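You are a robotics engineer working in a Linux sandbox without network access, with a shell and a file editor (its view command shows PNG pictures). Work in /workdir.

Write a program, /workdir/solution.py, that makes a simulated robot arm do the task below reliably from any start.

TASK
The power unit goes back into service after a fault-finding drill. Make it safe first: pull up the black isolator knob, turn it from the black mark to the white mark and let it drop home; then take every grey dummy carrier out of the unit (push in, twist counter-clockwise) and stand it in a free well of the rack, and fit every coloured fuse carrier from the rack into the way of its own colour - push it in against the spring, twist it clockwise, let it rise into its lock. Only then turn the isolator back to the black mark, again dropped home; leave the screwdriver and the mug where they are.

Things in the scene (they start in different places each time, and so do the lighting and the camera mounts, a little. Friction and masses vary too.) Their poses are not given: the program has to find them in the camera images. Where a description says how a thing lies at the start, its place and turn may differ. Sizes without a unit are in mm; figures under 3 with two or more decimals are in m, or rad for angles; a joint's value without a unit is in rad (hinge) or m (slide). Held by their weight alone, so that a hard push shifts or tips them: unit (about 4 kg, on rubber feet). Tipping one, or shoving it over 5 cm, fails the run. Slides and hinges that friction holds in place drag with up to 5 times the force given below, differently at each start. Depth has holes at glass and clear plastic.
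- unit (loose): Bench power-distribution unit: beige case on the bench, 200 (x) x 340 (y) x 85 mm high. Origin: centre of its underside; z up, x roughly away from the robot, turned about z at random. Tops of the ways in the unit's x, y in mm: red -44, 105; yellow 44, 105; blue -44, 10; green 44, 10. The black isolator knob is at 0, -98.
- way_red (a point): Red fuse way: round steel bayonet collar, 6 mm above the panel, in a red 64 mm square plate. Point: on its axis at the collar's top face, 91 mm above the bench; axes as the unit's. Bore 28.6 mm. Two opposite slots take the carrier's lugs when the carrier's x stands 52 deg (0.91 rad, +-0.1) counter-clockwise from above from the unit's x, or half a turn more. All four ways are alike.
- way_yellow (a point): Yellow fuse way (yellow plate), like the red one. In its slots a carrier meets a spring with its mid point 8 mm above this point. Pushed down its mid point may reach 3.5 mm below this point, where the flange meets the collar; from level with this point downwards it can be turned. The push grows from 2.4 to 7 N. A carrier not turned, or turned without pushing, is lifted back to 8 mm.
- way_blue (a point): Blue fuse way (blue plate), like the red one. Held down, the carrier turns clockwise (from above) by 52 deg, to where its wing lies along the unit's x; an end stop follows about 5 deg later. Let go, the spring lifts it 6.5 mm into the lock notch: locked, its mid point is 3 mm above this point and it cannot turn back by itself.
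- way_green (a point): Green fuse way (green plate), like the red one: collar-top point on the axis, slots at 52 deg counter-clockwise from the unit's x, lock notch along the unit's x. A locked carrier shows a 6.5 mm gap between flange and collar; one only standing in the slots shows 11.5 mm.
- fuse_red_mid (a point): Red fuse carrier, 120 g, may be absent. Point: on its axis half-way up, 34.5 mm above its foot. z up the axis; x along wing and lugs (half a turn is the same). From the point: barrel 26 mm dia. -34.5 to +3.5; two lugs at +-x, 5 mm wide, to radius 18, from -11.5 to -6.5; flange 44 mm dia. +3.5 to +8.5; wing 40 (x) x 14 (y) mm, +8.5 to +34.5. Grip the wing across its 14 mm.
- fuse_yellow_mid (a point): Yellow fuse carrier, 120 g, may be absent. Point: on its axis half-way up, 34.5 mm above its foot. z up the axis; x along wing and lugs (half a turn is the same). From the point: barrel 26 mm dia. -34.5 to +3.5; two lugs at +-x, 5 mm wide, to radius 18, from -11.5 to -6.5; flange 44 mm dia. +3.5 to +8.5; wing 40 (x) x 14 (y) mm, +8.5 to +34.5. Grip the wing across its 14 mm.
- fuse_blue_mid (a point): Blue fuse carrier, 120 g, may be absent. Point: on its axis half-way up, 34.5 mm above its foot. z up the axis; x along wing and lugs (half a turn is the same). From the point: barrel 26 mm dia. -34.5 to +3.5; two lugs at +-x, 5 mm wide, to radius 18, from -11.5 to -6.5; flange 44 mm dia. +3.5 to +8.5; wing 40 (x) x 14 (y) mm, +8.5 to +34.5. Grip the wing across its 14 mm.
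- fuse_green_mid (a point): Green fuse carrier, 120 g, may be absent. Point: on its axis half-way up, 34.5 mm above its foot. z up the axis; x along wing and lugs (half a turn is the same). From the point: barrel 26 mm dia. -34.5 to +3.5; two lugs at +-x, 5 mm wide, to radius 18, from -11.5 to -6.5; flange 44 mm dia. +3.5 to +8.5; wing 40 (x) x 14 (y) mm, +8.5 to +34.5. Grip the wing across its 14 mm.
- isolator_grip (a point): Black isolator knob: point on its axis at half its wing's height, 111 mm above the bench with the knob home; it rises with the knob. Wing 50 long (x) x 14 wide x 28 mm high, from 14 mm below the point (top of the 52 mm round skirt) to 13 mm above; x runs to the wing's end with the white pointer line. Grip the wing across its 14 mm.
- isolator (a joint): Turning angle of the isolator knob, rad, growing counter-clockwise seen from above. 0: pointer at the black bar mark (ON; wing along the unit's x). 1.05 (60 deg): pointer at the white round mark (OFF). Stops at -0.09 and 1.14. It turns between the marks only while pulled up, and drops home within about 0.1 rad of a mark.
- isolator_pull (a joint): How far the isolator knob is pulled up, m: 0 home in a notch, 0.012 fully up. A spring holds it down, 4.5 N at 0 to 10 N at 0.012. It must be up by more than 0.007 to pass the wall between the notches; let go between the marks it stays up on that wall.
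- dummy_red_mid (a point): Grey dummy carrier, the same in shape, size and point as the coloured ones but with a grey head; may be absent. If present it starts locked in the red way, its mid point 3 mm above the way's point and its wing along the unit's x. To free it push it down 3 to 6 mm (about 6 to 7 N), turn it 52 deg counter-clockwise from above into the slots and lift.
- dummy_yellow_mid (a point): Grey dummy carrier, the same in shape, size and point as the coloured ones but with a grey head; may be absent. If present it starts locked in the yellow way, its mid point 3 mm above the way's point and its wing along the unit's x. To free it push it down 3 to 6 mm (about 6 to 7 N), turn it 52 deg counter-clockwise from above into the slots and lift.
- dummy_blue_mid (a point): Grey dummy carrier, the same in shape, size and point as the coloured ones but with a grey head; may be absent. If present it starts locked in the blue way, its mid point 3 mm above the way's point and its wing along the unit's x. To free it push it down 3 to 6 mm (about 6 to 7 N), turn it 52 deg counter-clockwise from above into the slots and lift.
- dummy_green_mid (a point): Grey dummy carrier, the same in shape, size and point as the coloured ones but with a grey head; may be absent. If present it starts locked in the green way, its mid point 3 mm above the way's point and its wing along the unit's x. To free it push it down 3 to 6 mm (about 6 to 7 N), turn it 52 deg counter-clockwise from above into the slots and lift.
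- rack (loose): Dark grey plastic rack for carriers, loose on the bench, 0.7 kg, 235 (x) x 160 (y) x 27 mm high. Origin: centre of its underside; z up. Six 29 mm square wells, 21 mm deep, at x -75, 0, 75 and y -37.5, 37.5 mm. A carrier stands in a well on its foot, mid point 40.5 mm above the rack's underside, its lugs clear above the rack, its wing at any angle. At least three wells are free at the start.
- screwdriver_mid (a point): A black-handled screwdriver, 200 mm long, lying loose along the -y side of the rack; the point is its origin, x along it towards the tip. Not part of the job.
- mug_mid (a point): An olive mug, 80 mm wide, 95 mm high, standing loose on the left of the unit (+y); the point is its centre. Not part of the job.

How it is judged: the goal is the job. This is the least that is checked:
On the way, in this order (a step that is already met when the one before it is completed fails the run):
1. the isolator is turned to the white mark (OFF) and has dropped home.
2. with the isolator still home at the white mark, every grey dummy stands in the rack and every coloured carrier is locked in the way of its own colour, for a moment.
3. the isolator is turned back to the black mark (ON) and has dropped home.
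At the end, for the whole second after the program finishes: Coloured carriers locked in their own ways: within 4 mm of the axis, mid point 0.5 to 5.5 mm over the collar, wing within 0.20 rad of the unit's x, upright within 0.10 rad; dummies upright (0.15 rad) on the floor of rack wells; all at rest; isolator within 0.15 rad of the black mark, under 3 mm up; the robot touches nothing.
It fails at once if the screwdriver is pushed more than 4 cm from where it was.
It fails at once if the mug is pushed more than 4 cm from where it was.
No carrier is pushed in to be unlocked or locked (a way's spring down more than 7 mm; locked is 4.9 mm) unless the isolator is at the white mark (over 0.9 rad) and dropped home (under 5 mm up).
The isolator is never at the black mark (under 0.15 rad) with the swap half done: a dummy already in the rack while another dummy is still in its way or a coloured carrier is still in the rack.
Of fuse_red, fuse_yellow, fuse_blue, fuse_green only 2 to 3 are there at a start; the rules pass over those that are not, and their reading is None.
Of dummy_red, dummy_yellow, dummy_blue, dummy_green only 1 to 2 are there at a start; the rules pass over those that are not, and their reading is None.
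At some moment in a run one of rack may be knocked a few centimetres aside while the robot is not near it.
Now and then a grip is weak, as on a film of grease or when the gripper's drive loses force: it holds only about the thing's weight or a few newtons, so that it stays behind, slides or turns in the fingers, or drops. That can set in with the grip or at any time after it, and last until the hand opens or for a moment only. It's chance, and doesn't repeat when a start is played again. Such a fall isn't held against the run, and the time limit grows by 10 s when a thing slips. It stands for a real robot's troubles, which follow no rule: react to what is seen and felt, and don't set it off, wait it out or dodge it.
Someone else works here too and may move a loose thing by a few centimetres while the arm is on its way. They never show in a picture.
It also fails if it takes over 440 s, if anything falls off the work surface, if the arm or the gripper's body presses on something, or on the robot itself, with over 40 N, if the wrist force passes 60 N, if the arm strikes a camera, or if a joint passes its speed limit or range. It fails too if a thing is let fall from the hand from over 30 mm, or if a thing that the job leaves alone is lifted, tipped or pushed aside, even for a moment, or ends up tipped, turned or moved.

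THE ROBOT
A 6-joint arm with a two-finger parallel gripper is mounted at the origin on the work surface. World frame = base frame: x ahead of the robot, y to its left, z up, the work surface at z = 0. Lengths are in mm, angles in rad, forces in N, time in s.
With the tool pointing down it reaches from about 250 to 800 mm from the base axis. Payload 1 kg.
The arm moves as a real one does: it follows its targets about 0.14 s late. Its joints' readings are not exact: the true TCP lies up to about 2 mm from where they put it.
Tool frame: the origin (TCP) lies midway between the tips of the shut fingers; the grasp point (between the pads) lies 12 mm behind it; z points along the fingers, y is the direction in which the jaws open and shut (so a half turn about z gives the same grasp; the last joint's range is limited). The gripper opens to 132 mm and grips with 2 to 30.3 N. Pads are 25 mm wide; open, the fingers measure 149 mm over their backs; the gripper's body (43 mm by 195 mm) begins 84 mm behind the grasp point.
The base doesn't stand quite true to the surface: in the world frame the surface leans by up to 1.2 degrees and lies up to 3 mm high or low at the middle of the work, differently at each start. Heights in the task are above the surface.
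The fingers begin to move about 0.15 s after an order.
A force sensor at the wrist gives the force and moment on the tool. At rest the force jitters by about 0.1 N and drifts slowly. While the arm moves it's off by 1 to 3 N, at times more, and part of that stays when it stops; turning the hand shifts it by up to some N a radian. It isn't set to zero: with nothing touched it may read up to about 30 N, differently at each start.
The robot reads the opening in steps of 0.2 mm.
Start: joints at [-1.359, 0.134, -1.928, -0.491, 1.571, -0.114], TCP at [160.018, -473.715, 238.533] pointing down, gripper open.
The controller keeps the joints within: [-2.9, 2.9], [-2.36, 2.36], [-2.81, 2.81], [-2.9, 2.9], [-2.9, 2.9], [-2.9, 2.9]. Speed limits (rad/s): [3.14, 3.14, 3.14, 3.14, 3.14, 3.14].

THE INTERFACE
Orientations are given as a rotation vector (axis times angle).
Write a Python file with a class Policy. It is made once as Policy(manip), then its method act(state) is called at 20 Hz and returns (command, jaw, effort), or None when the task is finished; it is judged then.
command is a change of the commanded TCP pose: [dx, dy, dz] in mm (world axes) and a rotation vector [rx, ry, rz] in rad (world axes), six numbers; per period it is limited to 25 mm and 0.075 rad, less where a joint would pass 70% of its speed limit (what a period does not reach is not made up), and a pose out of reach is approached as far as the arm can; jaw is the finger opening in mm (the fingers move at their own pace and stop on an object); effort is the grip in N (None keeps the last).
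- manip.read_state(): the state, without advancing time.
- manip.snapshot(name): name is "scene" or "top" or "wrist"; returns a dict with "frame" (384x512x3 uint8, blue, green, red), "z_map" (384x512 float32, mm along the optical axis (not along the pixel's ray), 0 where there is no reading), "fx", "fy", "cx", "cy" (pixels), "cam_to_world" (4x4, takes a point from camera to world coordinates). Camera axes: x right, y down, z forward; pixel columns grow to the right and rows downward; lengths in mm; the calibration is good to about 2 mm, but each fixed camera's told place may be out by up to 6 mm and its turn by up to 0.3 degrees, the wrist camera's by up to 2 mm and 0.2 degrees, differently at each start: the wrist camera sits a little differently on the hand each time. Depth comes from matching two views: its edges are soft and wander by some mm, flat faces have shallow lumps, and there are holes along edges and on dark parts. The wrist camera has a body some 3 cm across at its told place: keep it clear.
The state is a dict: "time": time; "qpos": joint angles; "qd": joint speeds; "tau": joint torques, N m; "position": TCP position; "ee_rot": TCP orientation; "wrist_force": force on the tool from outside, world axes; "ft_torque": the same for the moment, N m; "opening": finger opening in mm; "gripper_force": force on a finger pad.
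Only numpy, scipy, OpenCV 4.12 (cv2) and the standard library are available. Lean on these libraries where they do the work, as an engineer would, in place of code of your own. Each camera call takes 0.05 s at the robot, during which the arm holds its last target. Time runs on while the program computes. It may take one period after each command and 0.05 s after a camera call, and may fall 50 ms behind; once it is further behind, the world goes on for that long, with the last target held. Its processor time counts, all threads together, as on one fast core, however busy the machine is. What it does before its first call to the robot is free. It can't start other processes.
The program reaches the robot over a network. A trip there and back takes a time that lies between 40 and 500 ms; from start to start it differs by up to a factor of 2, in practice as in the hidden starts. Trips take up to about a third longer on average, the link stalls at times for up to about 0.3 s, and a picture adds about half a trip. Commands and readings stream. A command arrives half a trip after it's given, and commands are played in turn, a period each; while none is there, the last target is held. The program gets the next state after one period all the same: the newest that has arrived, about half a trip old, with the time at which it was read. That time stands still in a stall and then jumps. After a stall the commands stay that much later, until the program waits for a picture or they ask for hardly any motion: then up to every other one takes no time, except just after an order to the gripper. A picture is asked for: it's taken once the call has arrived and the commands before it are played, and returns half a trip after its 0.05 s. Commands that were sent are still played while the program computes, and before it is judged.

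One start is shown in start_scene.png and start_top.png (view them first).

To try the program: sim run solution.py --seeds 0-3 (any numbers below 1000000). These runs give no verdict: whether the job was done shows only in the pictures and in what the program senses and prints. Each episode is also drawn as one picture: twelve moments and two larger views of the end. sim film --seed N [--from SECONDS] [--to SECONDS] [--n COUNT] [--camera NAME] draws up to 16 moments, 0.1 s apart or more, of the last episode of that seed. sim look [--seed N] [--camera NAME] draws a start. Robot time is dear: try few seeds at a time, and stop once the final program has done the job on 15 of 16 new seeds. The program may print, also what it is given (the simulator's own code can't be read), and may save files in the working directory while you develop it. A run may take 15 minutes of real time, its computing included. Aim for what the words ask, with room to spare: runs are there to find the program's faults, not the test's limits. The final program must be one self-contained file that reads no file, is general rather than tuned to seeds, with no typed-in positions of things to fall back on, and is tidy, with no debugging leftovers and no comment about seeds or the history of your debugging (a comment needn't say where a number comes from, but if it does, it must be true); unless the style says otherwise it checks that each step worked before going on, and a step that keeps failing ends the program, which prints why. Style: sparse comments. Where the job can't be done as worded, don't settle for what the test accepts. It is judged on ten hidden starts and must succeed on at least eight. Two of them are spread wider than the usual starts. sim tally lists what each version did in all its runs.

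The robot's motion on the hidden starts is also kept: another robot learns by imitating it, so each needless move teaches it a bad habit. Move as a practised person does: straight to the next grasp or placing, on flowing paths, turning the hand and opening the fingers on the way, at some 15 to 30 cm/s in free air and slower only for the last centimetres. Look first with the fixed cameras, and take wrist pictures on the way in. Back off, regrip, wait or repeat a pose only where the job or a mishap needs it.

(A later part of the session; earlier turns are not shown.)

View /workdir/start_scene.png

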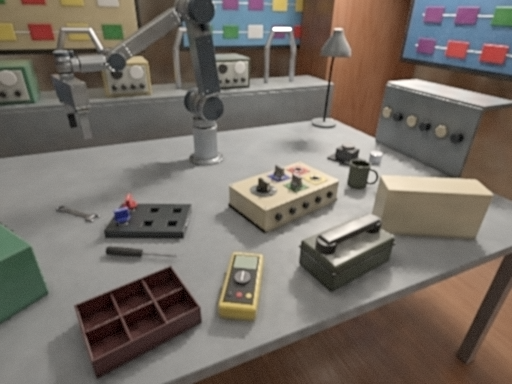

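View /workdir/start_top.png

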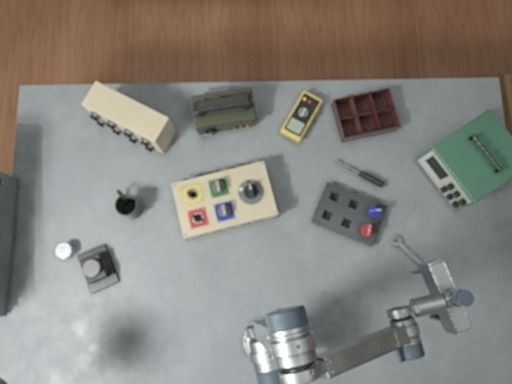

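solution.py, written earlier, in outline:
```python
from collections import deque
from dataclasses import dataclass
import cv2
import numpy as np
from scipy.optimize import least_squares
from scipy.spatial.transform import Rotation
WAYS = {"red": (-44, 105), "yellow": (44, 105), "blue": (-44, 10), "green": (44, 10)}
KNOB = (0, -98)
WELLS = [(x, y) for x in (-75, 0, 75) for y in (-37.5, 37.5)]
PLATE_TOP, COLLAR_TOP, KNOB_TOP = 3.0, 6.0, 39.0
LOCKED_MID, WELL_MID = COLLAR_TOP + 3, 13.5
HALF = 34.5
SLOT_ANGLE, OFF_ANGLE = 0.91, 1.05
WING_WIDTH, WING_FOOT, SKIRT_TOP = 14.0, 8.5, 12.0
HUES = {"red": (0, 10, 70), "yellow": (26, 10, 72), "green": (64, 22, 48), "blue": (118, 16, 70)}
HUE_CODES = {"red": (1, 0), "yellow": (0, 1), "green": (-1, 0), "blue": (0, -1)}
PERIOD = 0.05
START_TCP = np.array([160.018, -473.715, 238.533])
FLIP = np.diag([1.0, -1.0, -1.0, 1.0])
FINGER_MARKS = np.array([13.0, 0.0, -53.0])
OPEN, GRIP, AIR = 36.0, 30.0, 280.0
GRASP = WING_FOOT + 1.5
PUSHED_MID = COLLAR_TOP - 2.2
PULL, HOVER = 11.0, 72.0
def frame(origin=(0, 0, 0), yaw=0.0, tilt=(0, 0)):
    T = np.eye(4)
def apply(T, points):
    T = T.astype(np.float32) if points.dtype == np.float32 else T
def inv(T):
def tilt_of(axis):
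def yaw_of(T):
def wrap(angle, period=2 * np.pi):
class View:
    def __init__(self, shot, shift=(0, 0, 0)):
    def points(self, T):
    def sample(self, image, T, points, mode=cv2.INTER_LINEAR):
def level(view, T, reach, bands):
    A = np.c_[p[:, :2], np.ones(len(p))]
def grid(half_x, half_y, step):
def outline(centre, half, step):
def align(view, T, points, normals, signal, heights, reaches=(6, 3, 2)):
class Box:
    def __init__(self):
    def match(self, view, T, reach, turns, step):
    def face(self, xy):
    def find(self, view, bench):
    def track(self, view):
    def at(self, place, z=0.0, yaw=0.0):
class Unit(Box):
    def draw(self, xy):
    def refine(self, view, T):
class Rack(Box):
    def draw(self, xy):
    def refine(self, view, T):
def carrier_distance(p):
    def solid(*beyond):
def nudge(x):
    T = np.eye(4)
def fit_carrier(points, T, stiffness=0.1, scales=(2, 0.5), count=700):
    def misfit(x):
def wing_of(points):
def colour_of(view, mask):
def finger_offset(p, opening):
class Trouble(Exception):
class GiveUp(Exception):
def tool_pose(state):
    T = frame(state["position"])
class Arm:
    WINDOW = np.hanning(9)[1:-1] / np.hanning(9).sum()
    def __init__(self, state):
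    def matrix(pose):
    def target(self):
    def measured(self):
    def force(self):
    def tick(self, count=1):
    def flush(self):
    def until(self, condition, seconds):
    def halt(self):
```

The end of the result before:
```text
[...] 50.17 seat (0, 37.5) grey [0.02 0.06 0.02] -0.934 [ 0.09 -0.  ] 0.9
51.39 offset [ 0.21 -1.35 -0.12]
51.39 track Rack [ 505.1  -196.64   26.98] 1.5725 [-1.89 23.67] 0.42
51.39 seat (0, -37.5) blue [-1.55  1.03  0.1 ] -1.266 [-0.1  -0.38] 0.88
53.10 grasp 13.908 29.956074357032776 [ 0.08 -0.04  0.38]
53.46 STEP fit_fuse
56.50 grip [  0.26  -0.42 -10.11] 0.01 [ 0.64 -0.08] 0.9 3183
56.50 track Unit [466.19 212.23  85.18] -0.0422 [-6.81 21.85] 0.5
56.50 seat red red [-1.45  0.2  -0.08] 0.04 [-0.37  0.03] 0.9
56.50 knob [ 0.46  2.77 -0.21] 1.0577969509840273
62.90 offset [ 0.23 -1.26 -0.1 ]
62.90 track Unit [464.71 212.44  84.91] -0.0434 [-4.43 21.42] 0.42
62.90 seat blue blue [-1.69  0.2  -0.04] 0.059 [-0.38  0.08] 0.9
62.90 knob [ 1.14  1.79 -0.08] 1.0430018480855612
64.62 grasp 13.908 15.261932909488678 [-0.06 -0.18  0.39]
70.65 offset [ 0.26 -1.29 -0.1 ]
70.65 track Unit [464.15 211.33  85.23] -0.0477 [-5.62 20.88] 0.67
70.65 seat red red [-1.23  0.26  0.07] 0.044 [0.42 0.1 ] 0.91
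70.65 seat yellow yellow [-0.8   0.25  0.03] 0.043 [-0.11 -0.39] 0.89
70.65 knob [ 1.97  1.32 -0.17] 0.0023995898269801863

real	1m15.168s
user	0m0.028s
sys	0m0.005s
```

View /workdir/pics/film_8_1.png

```bash
cd /workdir; cat > tr.py <<'E'
import pickle,sys,numpy as np
from solution import *
np.set_printoptions(precision=2,suppress=True,linewidth=200,sign=' ',floatmode='fixed')
rec,pics,lines=pickle.load(open('data/run_%s.pkl'%sys.argv[1],'rb'))
a,b=float(sys.argv[2]),float(sys.argv[3]);k=int(sys.argv[4]) if len(sys.argv)>4 else 2
for st,c,j in [r for r in rec if a<=r[0]['time']<=b][::k]:
    M=tool_pose(st)@FLIP
    print('%.2f'%st['time'],'cmd',c[:4],'meas',np.r_[M[:3,3],yaw_of(M)],'F',st['wrist_force'],'Mz %.2f'%st['ft_torque'][2],'%d %.1f %.1f'%(j,st['opening'],st['gripper_force']))
E
python3 tr.py 1463 5.6 11.5; python3 tr.py 1463 14 18; python3 tr.py 1463 30.6 35.6
```

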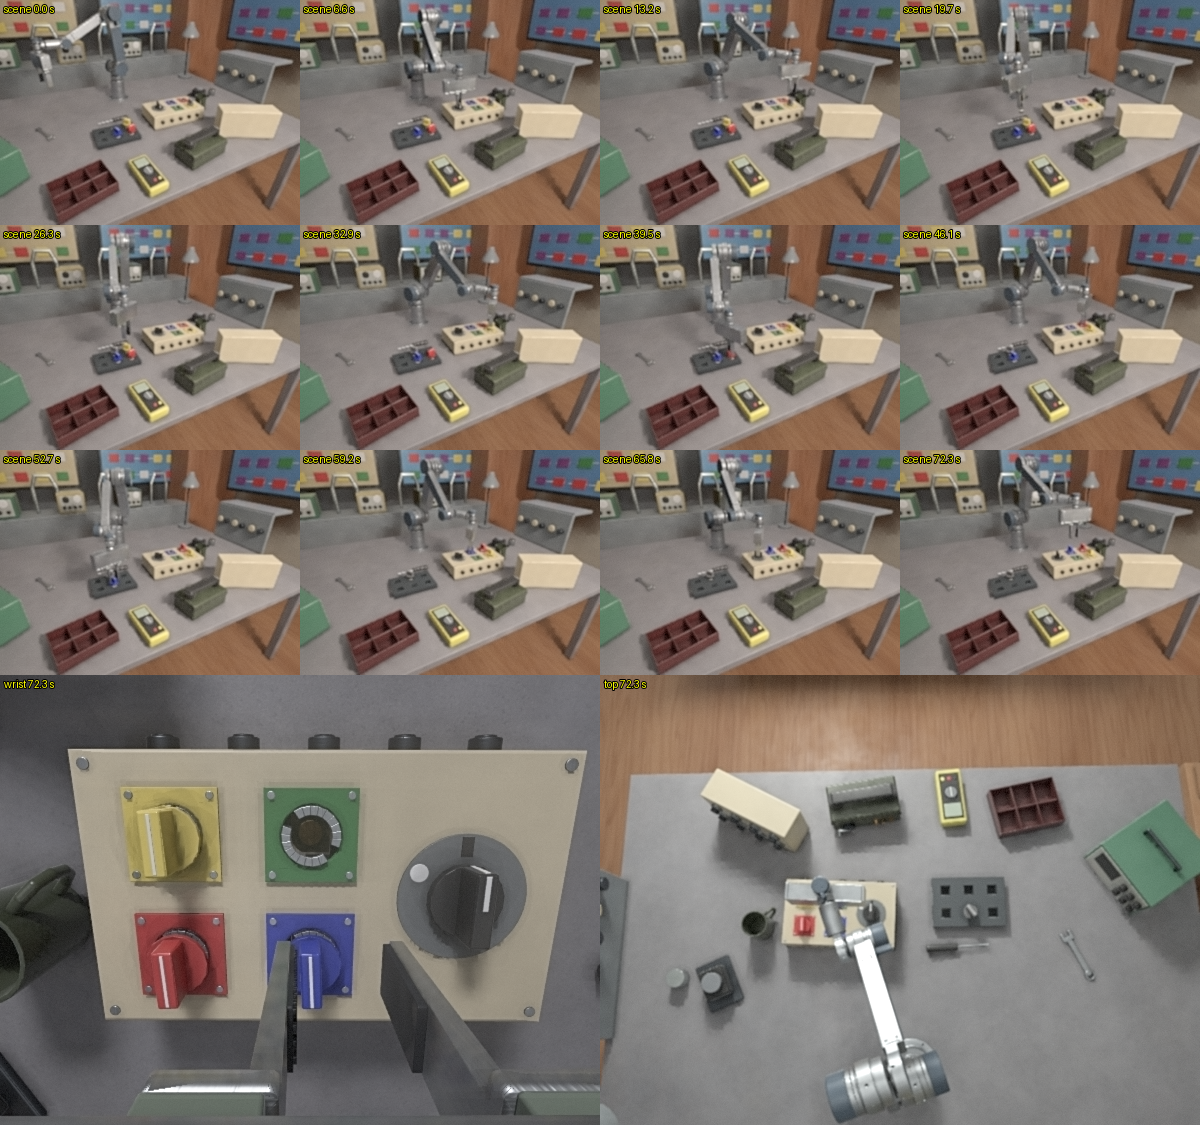

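```text
5.62 cmd [462.61 114.63 101.57  -0.04] meas [461.94 122.04 147.63  -0.04] F [ 3.24 -2.29 -4.41] Mz -0.03 36 36.1 0.0
5.73 cmd [462.57 114.62  99.57  -0.04] meas [462.09 119.18 134.76  -0.04] F [ 3.25 -2.15 -4.37] Mz -0.02 0 36.1 0.0
5.82 cmd [462.56 114.62  99.17  -0.04] meas [462.08 117.89 126.27  -0.04] F [ 3.13 -3.06 -5.03] Mz -0.03 0 36.1 0.0
5.91 cmd [462.56 114.62  99.17  -0.04] meas [461.95 117.24 117.81  -0.04] F [ 2.92 -2.20 -4.91] Mz -0.02 0 36.1 0.0
6.02 cmd [462.56 114.62  99.17  -0.04] meas [461.91 116.48 109.54  -0.04] F [ 3.53 -2.50 -4.55] Mz -0.03 0 36.1 0.0
6.13 cmd [462.56 114.62  99.17  -0.04] meas [462.09 115.65 103.51  -0.04] F [ 4.00 -2.68 -4.63] Mz -0.02 0 36.1 0.0
6.24 cmd [462.56 114.62  99.17  -0.04] meas [462.29 115.14 100.54  -0.04] F [ 3.38 -2.76 -4.10] Mz -0.03 0 36.1 0.0
6.33 cmd [462.56 114.62  99.17  -0.04] meas [462.47 114.90  99.64  -0.04] F [ 3.20 -2.74 -4.61] Mz -0.02 0 24.5 0.0
6.42 cmd [462.56 114.62  99.23  -0.04] meas [462.62 115.03  99.55  -0.04] F [ 2.07  0.23 -3.10] Mz -0.05 0 13.9 30.0
6.53 cmd [462.58 114.62 100.09  -0.04] meas [462.62 115.03  99.55  -0.04] F [ 1.82 -0.07 -3.39] Mz -0.05 0 13.9 30.0
6.63 cmd [462.63 114.63 102.44  -0.04] meas [462.61 115.03  99.55  -0.04] F [ 2.19  0.28 -3.06] Mz -0.04 0 13.9 30.0
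6.71 cmd [462.70 114.65 105.58  -0.04] meas [462.61 115.03  99.55  -0.04] F [ 1.98  0.22 -2.85] Mz -0.04 0 13.9 30.0
6.82 cmd [462.76 114.66 108.47  -0.04] meas [462.65 115.03  99.50  -0.04] F [ 0.23 -0.19  0.49] Mz -0.04 0 13.9 30.0
6.92 cmd [462.80 114.67 110.07  -0.04] meas [462.65 115.03  99.50  -0.04] F [ 0.30 -0.12  0.57] Mz -0.06 0 13.9 30.0
7.02 cmd [462.81 114.67 110.39  -0.04] meas [462.63 115.02  99.49  -0.04] F [ 1.31  0.31  1.12] Mz -0.06 0 13.9 30.0
7.12 cmd [462.81 114.67 110.39  -0.04] meas [462.21 114.95  99.76  -0.04] F [ 13.76   2.63 -10.23] Mz -0.07 0 13.9 30.0
7.23 cmd [462.81 114.67 110.39  -0.04] meas [461.08 114.55 101.50  -0.04] F [ 12.57   1.09 -12.21] Mz -0.12 0 13.9 30.0
7.32 cmd [462.81 114.67 110.39  -0.04] meas [461.00 114.51 103.58  -0.04] F [ 11.93   1.21 -11.74] Mz -0.11 0 13.9 30.0
7.43 cmd [462.81 114.67 110.39  -0.04] meas [461.03 114.52 105.51  -0.04] F [ 12.68   1.74 -12.46] Mz -0.09 0 13.9 30.0
7.53 cmd [462.81 114.67 110.39  -0.04] meas [461.03 114.52 106.00  -0.04] F [ 12.73   1.77 -13.28] Mz -0.09 0 13.9 30.0
7.61 cmd [462.81 114.67 110.39  -0.04] meas [461.03 114.52 106.08  -0.04] F [ 12.87   1.92 -13.05] Mz -0.08 0 13.9 30.0
7.73 cmd [462.81 114.67 110.39  -0.04] meas [461.02 114.52 106.10  -0.04] F [ 13.00   1.95 -13.01] Mz -0.09 0 13.9 30.0
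7.81 cmd [462.81 114.67 110.39  -0.04] meas [461.03 114.52 106.10  -0.04] F [ 13.15   1.91 -13.19] Mz -0.09 0 13.9 30.0
7.89 cmd [462.81 114.67 110.39  -0.04] meas [461.02 114.52 106.10  -0.04] F [ 13.08   1.74 -13.08] Mz -0.09 0 13.9 30.0
8.02 cmd [462.81 114.67 110.39  -0.04] meas [461.03 114.52 106.10  -0.04] F [ 13.02   1.82 -12.90] Mz -0.08 0 13.9 30.0
8.12 cmd [462.81 114.67 110.39  -0.04] meas [461.03 114.52 106.10  -0.04] F [ 12.92   1.78 -12.92] Mz -0.08 0 13.9 30.0
8.22 cmd [462.81 114.67 110.39  -0.04] meas [461.02 114.52 106.10  -0.04] F [ 13.03   1.94 -13.20] Mz -0.09 0 13.9 30.0
8.31 cmd [462.81 114.67 110.39  -0.04] meas [461.02 114.52 106.10  -0.04] F [ 13.04   1.93 -12.94] Mz -0.09 0 13.9 30.0
8.43 cmd [462.81 114.67 110.39  -0.04] meas [461.02 114.52 106.10  -0.04] F [ 13.12   2.03 -13.11] Mz -0.09 0 13.9 30.0
8.52 cmd [462.81 114.67 110.39  -0.04] meas [461.02 114.52 106.10  -0.04] F [ 12.89   1.81 -12.91] Mz -0.09 0 13.9 30.0
8.64 cmd [462.81 114.67 110.39  -0.04] meas [461.02 114.52 106.10  -0.04] F [ 13.01   1.80 -13.00] Mz -0.09 0 13.9 30.0
8.72 cmd [462.81 114.67 110.39  -0.04] meas [461.02 114.52 106.10  -0.04] F [ 13.14   1.94 -13.07] Mz -0.09 0 13.9 30.0
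8.82 cmd [462.81 114.67 110.39  -0.04] meas [461.02 114.52 106.10  -0.04] F [ 12.98   1.79 -12.98] Mz -0.08 0 13.9 30.0
8.93 cmd [462.81 114.67 110.39  -0.04] meas [461.02 114.52 106.10  -0.04] F [ 12.91   1.82 -13.05] Mz -0.09 0 13.9 30.0
9.03 cmd [462.81 114.67 110.39  -0.04] meas [461.02 114.52 106.10  -0.04] F [ 13.11   1.86 -13.06] Mz -0.09 0 13.9 30.0
9.11 cmd [462.81 114.67 110.39  -0.03] meas [461.02 114.52 106.10  -0.04] F [ 13.15   1.68 -13.06] Mz -0.09 0 13.9 30.0
9.21 cmd [ 462.81  114.67  110.39    0.02] meas [461.02 114.52 106.10  -0.04] F [ 12.91   1.79 -13.04] Mz -0.09 0 13.9 30.0
9.29 cmd [ 462.81  114.67  110.39    0.10] meas [461.03 114.52 106.10  -0.04] F [ 12.86   2.10 -13.02] Mz -0.09 0 13.9 30.0
9.39 cmd [ 462.81  114.67  110.39    0.20] meas [461.02 114.52 106.10  -0.04] F [ 13.01   1.90 -13.04] Mz -0.09 0 13.9 30.0
9.54 cmd [ 462.81  114.67  110.39    0.29] meas [461.02 114.52 106.10  -0.04] F [ 13.10   2.06 -13.02] Mz -0.10 0 13.9 30.0
9.63 cmd [ 462.81  114.67  110.39    0.39] meas [461.02 114.52 106.10  -0.02] F [ 12.90   1.92 -13.06] Mz -0.10 0 13.9 30.0
9.73 cmd [ 462.81  114.67  110.39    0.48] meas [ 461.03  114.52  106.11    0.03] F [ 13.21   2.04 -12.37] Mz -0.11 0 13.9 30.0
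9.75 cmd [ 462.81  114.67  110.39    0.58] meas [ 461.03  114.51  106.11    0.04] F [ 12.60   2.22 -11.66] Mz -0.11 0 13.9 30.0
9.93 cmd [ 462.81  114.67  110.39    0.68] meas [ 461.10  114.51  106.41    0.19] F [ 8.99  2.24 -9.38] Mz -0.12 0 13.9 30.0
10.01 cmd [ 462.81  114.67  110.39    0.77] meas [ 461.10  114.51  106.46    0.27] F [ 9.61  2.68 -8.99] Mz -0.11 0 13.9 30.0
10.13 cmd [ 462.81  114.67  110.39    0.87] meas [ 461.10  114.51  106.46    0.38] F [ 9.63  2.74 -8.90] Mz -0.11 0 13.9 30.0
10.21 cmd [ 462.81  114.67  110.39    0.95] meas [ 461.10  114.51  106.46    0.45] F [ 9.25  2.84 -8.46] Mz -0.09 0 13.9 30.0
10.32 cmd [ 462.81  114.67  110.39    1.00] meas [ 461.10  114.50  106.46    0.53] F [ 9.60  2.62 -9.33] Mz -0.10 0 13.9 30.0
10.44 cmd [ 462.81  114.67  110.39    1.01] meas [ 461.10  114.50  106.46    0.64] F [ 8.35  3.61 -8.53] Mz -0.09 36 13.9 30.0
10.53 cmd [ 462.81  114.67  110.39    1.01] meas [ 461.10  114.50  106.46    0.71] F [ 8.19  3.12 -9.93] Mz -0.08 36 13.9 30.0
10.59 cmd [ 462.81  114.67  110.39    1.01] meas [ 461.09  114.50  106.45    0.78] F [  9.41   4.29 -11.28] Mz -0.08 36 13.9 30.0
10.72 cmd [ 462.81  114.67  110.59    1.01] meas [ 461.08  114.50  106.42    0.90] F [  8.95   4.74 -13.40] Mz -0.07 36 13.9 30.0
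10.81 cmd [ 462.88  114.69  113.60    1.01] meas [ 461.08  114.50  106.42    0.95] F [  8.54   5.46 -13.38] Mz -0.06 36 13.9 30.0
10.91 cmd [ 463.06  114.72  121.79    1.01] meas [ 461.08  114.50  106.42    0.99] F [  9.24   5.32 -12.92] Mz -0.05 36 13.9 30.0
11.02 cmd [ 463.42  115.32  133.96    1.01] meas [ 460.42  113.71  106.03    1.00] F [-0.41  1.01 -4.61] Mz 0.01 36 22.1 0.0
11.12 cmd [ 465.23  121.73  148.51    0.97] meas [ 460.70  113.54  106.97    1.01] F [-0.21  1.03 -4.58] Mz 0.01 36 34.4 0.0
11.23 cmd [ 469.62  138.32  162.09    0.89] meas [ 461.14  113.60  108.29    1.01] F [-0.54  0.92 -4.34] Mz 0.02 36 35.9 0.0
11.32 cmd [ 475.38  160.20  173.39    0.77] meas [ 461.67  113.74  110.59    1.01] F [-0.45  1.47 -4.75] Mz 0.01 36 36.1 0.0
11.43 cmd [ 481.24  182.46  183.11    0.66] meas [ 462.00  113.93  116.36    1.01] F [-0.30  0.81 -5.65] Mz 0.01 36 36.1 0.0
14.03 cmd [515.71 314.07 103.63  -0.04] meas [515.70 315.19 132.19  -0.04] F [ 3.54 -3.51 -4.88] Mz -0.03 0 36.1 0.0
14.12 cmd [515.71 314.07 103.23  -0.04] meas [515.28 314.86 125.38  -0.04] F [ 3.97 -3.30 -4.69] Mz -0.02 0 36.1 0.0
14.20 cmd [515.71 314.07 103.23  -0.04] meas [515.85 315.08 121.08  -0.04] F [ 4.20 -3.12 -3.13] Mz -0.03 0 36.1 0.0
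14.26 cmd [515.71 314.07 103.23  -0.04] meas [515.88 315.07 117.29  -0.04] F [ 3.36 -3.79 -3.17] Mz -0.02 0 36.1 0.0
14.36 cmd [515.71 314.07 103.23  -0.04] meas [515.39 314.81 110.63  -0.04] F [ 3.12 -3.18 -4.11] Mz -0.02 0 36.1 0.0
14.48 cmd [515.71 314.07 103.23  -0.04] meas [515.17 314.68 105.42  -0.04] F [ 3.20 -2.61 -4.95] Mz -0.03 0 36.1 0.0
14.60 cmd [515.71 314.07 103.23  -0.04] meas [515.28 314.72 103.76  -0.04] F [ 3.86 -2.82 -4.54] Mz -0.03 0 27.8 0.0
14.67 cmd [515.71 314.07 103.19  -0.04] meas [515.37 314.78 103.60  -0.04] F [ 3.42 -2.23 -3.86] Mz -0.05 0 13.9 15.2
14.77 cmd [515.71 314.06 102.63  -0.04] meas [515.39 314.77 103.59  -0.04] F [ 3.13 -3.13 -3.46] Mz -0.03 0 13.9 29.9
14.92 cmd [515.71 314.04 101.11  -0.04] meas [515.40 314.77 103.58  -0.04] F [ 2.83 -3.17 -3.34] Mz -0.02 0 13.9 29.9
15.03 cmd [515.71 314.01  99.28  -0.04] meas [515.40 314.77 103.58  -0.04] F [ 2.86 -3.34 -3.30] Mz -0.02 0 13.9 29.9
15.12 cmd [515.71 314.00  98.24  -0.04] meas [515.60 314.63 103.56  -0.04] F [ 2.79 -2.80 -2.32] Mz -0.03 0 13.9 29.9
15.22 cmd [515.71 314.00  98.04  -0.04] meas [515.92 314.47 103.51  -0.04] F [ 3.02 -2.82 -1.47] Mz -0.03 0 13.9 29.9
15.30 cmd [515.71 314.00  98.04  -0.03] meas [516.14 314.39 103.27  -0.04] F [ 2.82 -2.59 -1.42] Mz -0.03 0 13.9 29.9
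15.40 cmd [ 515.71  314.00   98.04    0.02] meas [516.32 314.36 102.58  -0.04] F [ 3.30 -3.08 -0.66] Mz -0.03 0 13.9 29.9
15.50 cmd [ 515.71  314.00   98.04    0.10] meas [516.31 314.32 101.12  -0.04] F [ 3.53 -2.72 -0.40] Mz -0.03 0 13.9 29.9
15.62 cmd [ 515.71  314.00   98.04    0.20] meas [516.27 314.31  99.48  -0.04] F [ 3.51 -2.46  0.17] Mz -0.03 0 13.9 29.9
15.71 cmd [ 515.71  314.00   98.04    0.29] meas [516.25 314.30  98.88  -0.04] F [ 3.49 -2.15  0.28] Mz -0.04 0 13.9 29.9
15.81 cmd [ 515.71  314.00   98.04    0.39] meas [516.19 314.24  98.67  -0.03] F [ 4.24 -2.35  0.24] Mz -0.04 0 13.9 29.9
15.93 cmd [ 515.71  314.00   98.04    0.48] meas [ 516.06  314.11   98.49    0.02] F [ 3.86 -2.32  1.22] Mz -0.04 0 13.9 29.9
15.99 cmd [ 515.71  314.00   98.04    0.58] meas [ 516.03  314.08   98.44    0.07] F [ 3.55 -2.90  0.77] Mz -0.04 0 13.9 29.9
16.12 cmd [ 515.71  314.00   98.04    0.67] meas [ 516.01  314.06   98.41    0.18] F [ 2.79 -2.42  0.08] Mz -0.03 0 13.9 29.9
16.19 cmd [ 515.71  314.00   98.04    0.77] meas [ 516.01  314.06   98.41    0.24] F [ 2.71 -1.66  0.46] Mz -0.02 0 13.9 29.9
16.29 cmd [ 515.71  314.00   98.04    0.84] meas [ 516.01  314.05   98.41    0.34] F [ 3.12 -0.63  1.12] Mz -0.02 0 13.9 29.9
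16.43 cmd [ 515.71  314.00   98.04    0.86] meas [ 516.00  314.05   98.41    0.47] F [ 2.39 -0.39  0.98] Mz -0.02 0 13.9 29.9
16.52 cmd [ 515.72  314.00   98.48    0.87] meas [ 516.01  314.05   98.41    0.56] F [ 1.43 -0.41  0.06] Mz -0.01 0 13.9 29.9
16.62 cmd [ 515.76  314.02  100.69    0.87] meas [ 516.01  314.05   98.41    0.65] F [ 2.20 -0.01  0.87] Mz -0.00 0 13.9 29.9
16.73 cmd [ 515.84  314.04  104.69    0.87] meas [ 516.01  314.05   98.41    0.74] F [ 1.05  1.10  0.67] Mz 0.00 0 13.9 29.9
16.82 cmd [ 515.93  314.08  109.13    0.87] meas [ 516.01  314.06   98.41    0.81] F [ 0.54  0.90  0.43] Mz 0.00 0 13.9 29.9
16.93 cmd [ 516.02  314.11  113.57    0.87] meas [ 516.01  314.05   98.41    0.85] F [ 0.90  0.57  0.97] Mz 0.00 0 13.9 29.9
17.03 cmd [ 516.12  314.14  118.54    0.87] meas [ 516.00  314.05   98.41    0.86] F [ 0.61  0.42  0.98] Mz -0.00 0 13.9 29.9
17.12 cmd [ 516.27  314.19  125.63    0.87] meas [ 515.57  313.84   98.11    0.86] F [ 1.36  1.41  0.87] Mz 0.00 0 13.9 29.9
17.21 cmd [ 516.44  314.25  136.60    0.87] meas [ 514.42  313.28   98.70    0.86] F [ 3.08  2.57 -1.18] Mz 0.00 0 13.9 29.9
17.29 cmd [ 516.54  314.29  155.17    0.87] meas [ 514.45  313.21  102.53    0.86] F [ 4.60  3.16 -2.34] Mz -0.01 0 13.9 29.9
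17.34 cmd [ 516.39  311.90  178.42    0.86] meas [ 514.52  313.23  105.32    0.86] F [ 3.72  2.47 -4.50] Mz -0.01 0 13.9 29.9
17.48 cmd [ 515.48  299.14  193.02    0.86] meas [ 514.62  313.25  112.70    0.86] F [ 5.26  3.06 -7.05] Mz -0.00 0 13.9 30.0
17.54 cmd [ 513.79  275.19  196.40    0.84] meas [ 514.67  313.26  115.99    0.86] F [ 5.07  3.64 -6.71] Mz 0.00 0 13.9 30.0
17.64 cmd [ 511.86  247.94  196.47    0.83] meas [ 514.76  313.29  123.21    0.86] F [ 4.87  2.79 -7.40] Mz 0.00 0 13.9 30.0
17.82 cmd [ 509.93  220.61  196.47    0.81] meas [ 513.12  312.20  145.57    0.86] F [ 0.43  1.00 -7.75] Mz 0.00 0 13.9 29.9
17.92 cmd [ 508.00  193.29  196.47    0.79] meas [ 513.72  310.23  166.75    0.86] F [ 1.25  2.02 -5.52] Mz 0.01 0 13.9 29.9
30.86 cmd [ 517.14  314.51  169.07    0.87] meas [ 517.69  314.14  170.63    0.86] F [ 0.31  0.56 -5.40] Mz 0.01 0 13.9 29.9
30.97 cmd [ 517.03  314.53  165.78    0.87] meas [ 517.44  314.34  170.24    0.86] F [ 0.59  0.51 -5.73] Mz -0.00 0 13.9 29.9
31.02 cmd [ 516.82  314.56  159.86    0.87] meas [ 517.36  314.39  170.10    0.87] F [ 0.37  0.46 -5.69] Mz 0.01 0 13.9 29.9
31.11 cmd [ 516.60  314.59  153.36    0.87] meas [ 517.27  314.46  169.94    0.87] F [ 0.44  0.60 -5.82] Mz 0.01 0 13.9 29.9
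31.23 cmd [ 516.41  314.60  147.77    0.87] meas [ 517.24  314.51  169.80    0.87] F [ 0.48  0.54 -5.38] Mz 0.01 0 13.9 29.9
31.36 cmd [ 516.31  314.59  143.89    0.87] meas [ 517.35  314.63  168.50    0.87] F [ 0.33  0.48 -4.84] Mz 0.01 0 13.9 29.9
31.45 cmd [ 516.24  314.57  140.92    0.87] meas [ 516.98  314.49  166.27    0.87] F [-0.26  0.33 -5.16] Mz 0.00 0 13.9 29.9
31.56 cmd [ 516.18  314.55  138.02    0.87] meas [ 517.22  314.68  163.00    0.87] F [ 0.58  0.79 -4.61] Mz 0.01 0 13.9 29.9
31.65 cmd [ 516.12  314.53  135.13    0.87] meas [ 516.89  314.63  157.62    0.87] F [ 0.34  0.34 -5.64] Mz 0.01 0 13.9 29.9
31.76 cmd [ 516.06  314.51  132.23    0.87] meas [ 516.29  314.45  150.60    0.87] F [ 0.38  0.54 -5.35] Mz 0.00 0 13.9 29.9
31.88 cmd [ 516.00  314.49  129.33    0.87] meas [ 516.11  314.43  145.15    0.87] F [ 0.09  0.76 -5.30] Mz 0.02 0 13.9 29.9
31.93 cmd [ 515.93  314.47  126.43    0.87] meas [ 516.16  314.47  143.52    0.87] F [ 0.35  0.42 -6.15] Mz 0.01 0 13.9 29.9
32.01 cmd [ 515.87  314.44  123.53    0.87] meas [ 516.27  314.54  141.20    0.87] F [-0.11  0.36 -5.54] Mz 0.00 0 13.9 29.9
32.15 cmd [ 515.81  314.42  120.63    0.87] meas [ 516.26  314.54  137.21    0.87] F [ 0.21  0.40 -5.81] Mz 0.00 0 13.9 29.9
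32.23 cmd [ 515.75  314.40  117.73    0.87] meas [ 516.20  314.51  134.99    0.87] F [-0.22  0.15 -5.75] Mz 0.00 0 13.9 29.9
32.38 cmd [ 515.69  314.38  114.83    0.87] meas [ 516.08  314.45  130.58    0.87] F [ 0.40  1.30 -5.61] Mz 0.01 0 13.9 29.9
32.44 cmd [ 515.62  314.36  111.93    0.87] meas [ 516.04  314.43  128.63    0.87] F [ 0.17  1.10 -5.79] Mz 0.00 0 13.9 29.9
32.56 cmd [ 515.56  314.33  109.03    0.87] meas [ 515.97  314.40  125.23    0.87] F [ 0.27  0.48 -5.58] Mz 0.00 0 13.9 29.9
32.67 cmd [ 515.50  314.31  106.15    0.87] meas [ 515.90  314.36  121.84    0.87] F [ 0.10  0.56 -5.47] Mz 0.00 0 13.9 29.9
32.74 cmd [ 515.44  314.29  103.47    0.87] meas [ 515.86  314.34  119.90    0.87] F [ 0.20  0.18 -5.06] Mz 0.01 0 13.9 29.9
32.83 cmd [ 515.39  314.28  101.17    0.87] meas [ 515.80  314.32  117.25    0.87] F [ 0.17  0.53 -5.38] Mz 0.00 0 13.9 29.9
32.91 cmd [ 515.35  314.26   99.28    0.87] meas [ 515.68  314.42  115.07    0.87] F [ 0.44  0.92 -4.71] Mz 0.00 0 13.9 29.9
33.05 cmd [ 515.33  314.25   98.24    0.87] meas [ 515.49  314.56  110.96    0.87] F [ 0.04  0.76 -5.04] Mz 0.01 0 13.9 29.9
33.14 cmd [ 515.33  314.25   98.03    0.87] meas [ 515.50  314.56  108.39    0.87] F [-0.58  0.36 -3.51] Mz 0.00 0 13.9 29.9
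33.27 cmd [ 515.32  314.26   98.03    0.86] meas [ 516.03  314.82  105.80    0.87] F [ 0.52  0.25 -1.64] Mz 0.00 0 13.9 29.9
33.34 cmd [ 515.31  314.28   98.03    0.81] meas [ 516.00  314.81  103.97    0.87] F [-0.28  0.33 -1.17] Mz 0.01 0 13.9 29.9
33.45 cmd [ 515.29  314.33   98.03    0.72] meas [ 515.96  314.80  101.60    0.87] F [ 0.32  0.75 -0.22] Mz 0.01 0 13.9 29.9
33.57 cmd [ 515.27  314.37   98.04    0.63] meas [ 515.91  314.79   99.81    0.87] F [-0.19  1.14  0.20] Mz 0.01 0 13.9 29.9
33.67 cmd [ 515.25  314.42   98.04    0.53] meas [ 515.89  314.78   99.11    0.87] F [ 0.74  1.43  0.81] Mz 0.01 0 13.9 29.9
33.73 cmd [ 515.23  314.47   98.04    0.44] meas [ 515.85  314.75   98.95    0.86] F [ 0.48  0.86  0.56] Mz 0.02 0 13.9 29.9
33.83 cmd [ 515.21  314.52   98.04    0.34] meas [ 515.74  314.69   98.77    0.82] F [ 1.64  0.69  0.78] Mz 0.00 0 13.9 29.9
33.98 cmd [ 515.19  314.57   98.04    0.25] meas [ 515.67  314.66   98.66    0.71] F [ 1.63 -0.83  0.02] Mz 0.00 0 13.9 29.9
34.08 cmd [ 515.17  314.62   98.04    0.15] meas [ 515.67  314.66   98.64    0.62] F [ 1.94 -0.49  0.57] Mz 0.00 0 13.9 29.9
34.16 cmd [ 515.15  314.66   98.04    0.06] meas [ 515.67  314.66   98.63    0.54] F [ 1.53 -0.53  0.38] Mz -0.01 0 13.9 29.9
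34.27 cmd [515.13 314.70  98.04  -0.01] meas [ 515.66  314.65   98.61    0.44] F [ 1.73 -1.23  1.18] Mz -0.02 0 13.9 29.9
34.37 cmd [515.12 314.71  98.04  -0.04] meas [ 515.66  314.65   98.60    0.36] F [ 2.50 -1.93  1.11] Mz -0.01 0 13.9 29.9
34.47 cmd [515.13 314.72  98.24  -0.04] meas [ 515.67  314.62   98.58    0.26] F [ 2.87 -2.03  0.48] Mz -0.02 36 13.9 29.9
34.52 cmd [515.15 314.72  99.29  -0.04] meas [ 515.63  314.67   98.57    0.21] F [ 3.94 -1.52  0.84] Mz -0.02 36 13.9 29.9
34.62 cmd [515.17 314.74 100.98  -0.04] meas [ 515.55  314.78   98.55    0.11] F [ 3.76 -2.84  2.03] Mz -0.02 36 13.9 29.9
34.76 cmd [515.19 314.74 102.03  -0.04] meas [ 515.48  314.86   98.53    0.02] F [ 3.27 -4.10  0.55] Mz -0.02 36 13.9 29.9
34.86 cmd [515.20 314.75 102.44  -0.04] meas [515.46 314.88  98.52  -0.02] F [ 4.03 -3.55  0.44] Mz -0.03 36 13.9 29.9
34.97 cmd [515.25 314.77 105.44  -0.04] meas [515.37 314.90  98.46  -0.04] F [ 3.85 -3.11 -0.03] Mz -0.03 36 22.0 2.0
35.06 cmd [515.39 314.83 113.64  -0.04] meas [515.17 314.73  98.30  -0.04] F [ 4.47 -3.17 -0.33] Mz -0.03 36 33.7 2.0
35.12 cmd [515.58 314.69 126.06  -0.04] meas [514.72 314.43  97.93  -0.04] F [ 4.71 -3.36  0.19] Mz -0.04 36 35.3 2.0
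35.21 cmd [516.22 309.98 140.82  -0.06] meas [514.01 314.10  97.52  -0.04] F [ 4.15 -2.83 -0.25] Mz -0.02 36 35.9 2.1
35.29 cmd [518.13 293.40 150.33  -0.10] meas [513.85 314.03  98.39  -0.04] F [ 4.47 -2.62 -0.68] Mz -0.03 36 36.1 1.9
35.38 cmd [521.07 267.50 152.13  -0.17] meas [513.62 313.86  99.87  -0.04] F [ 5.14 -2.11 -1.56] Mz -0.04 36 36.1 1.6
35.56 cmd [524.22 239.81 152.13  -0.25] meas [512.84 313.43 108.57  -0.04] F [ 4.44 -3.30 -4.89] Mz -0.03 36 36.1 0.0
```

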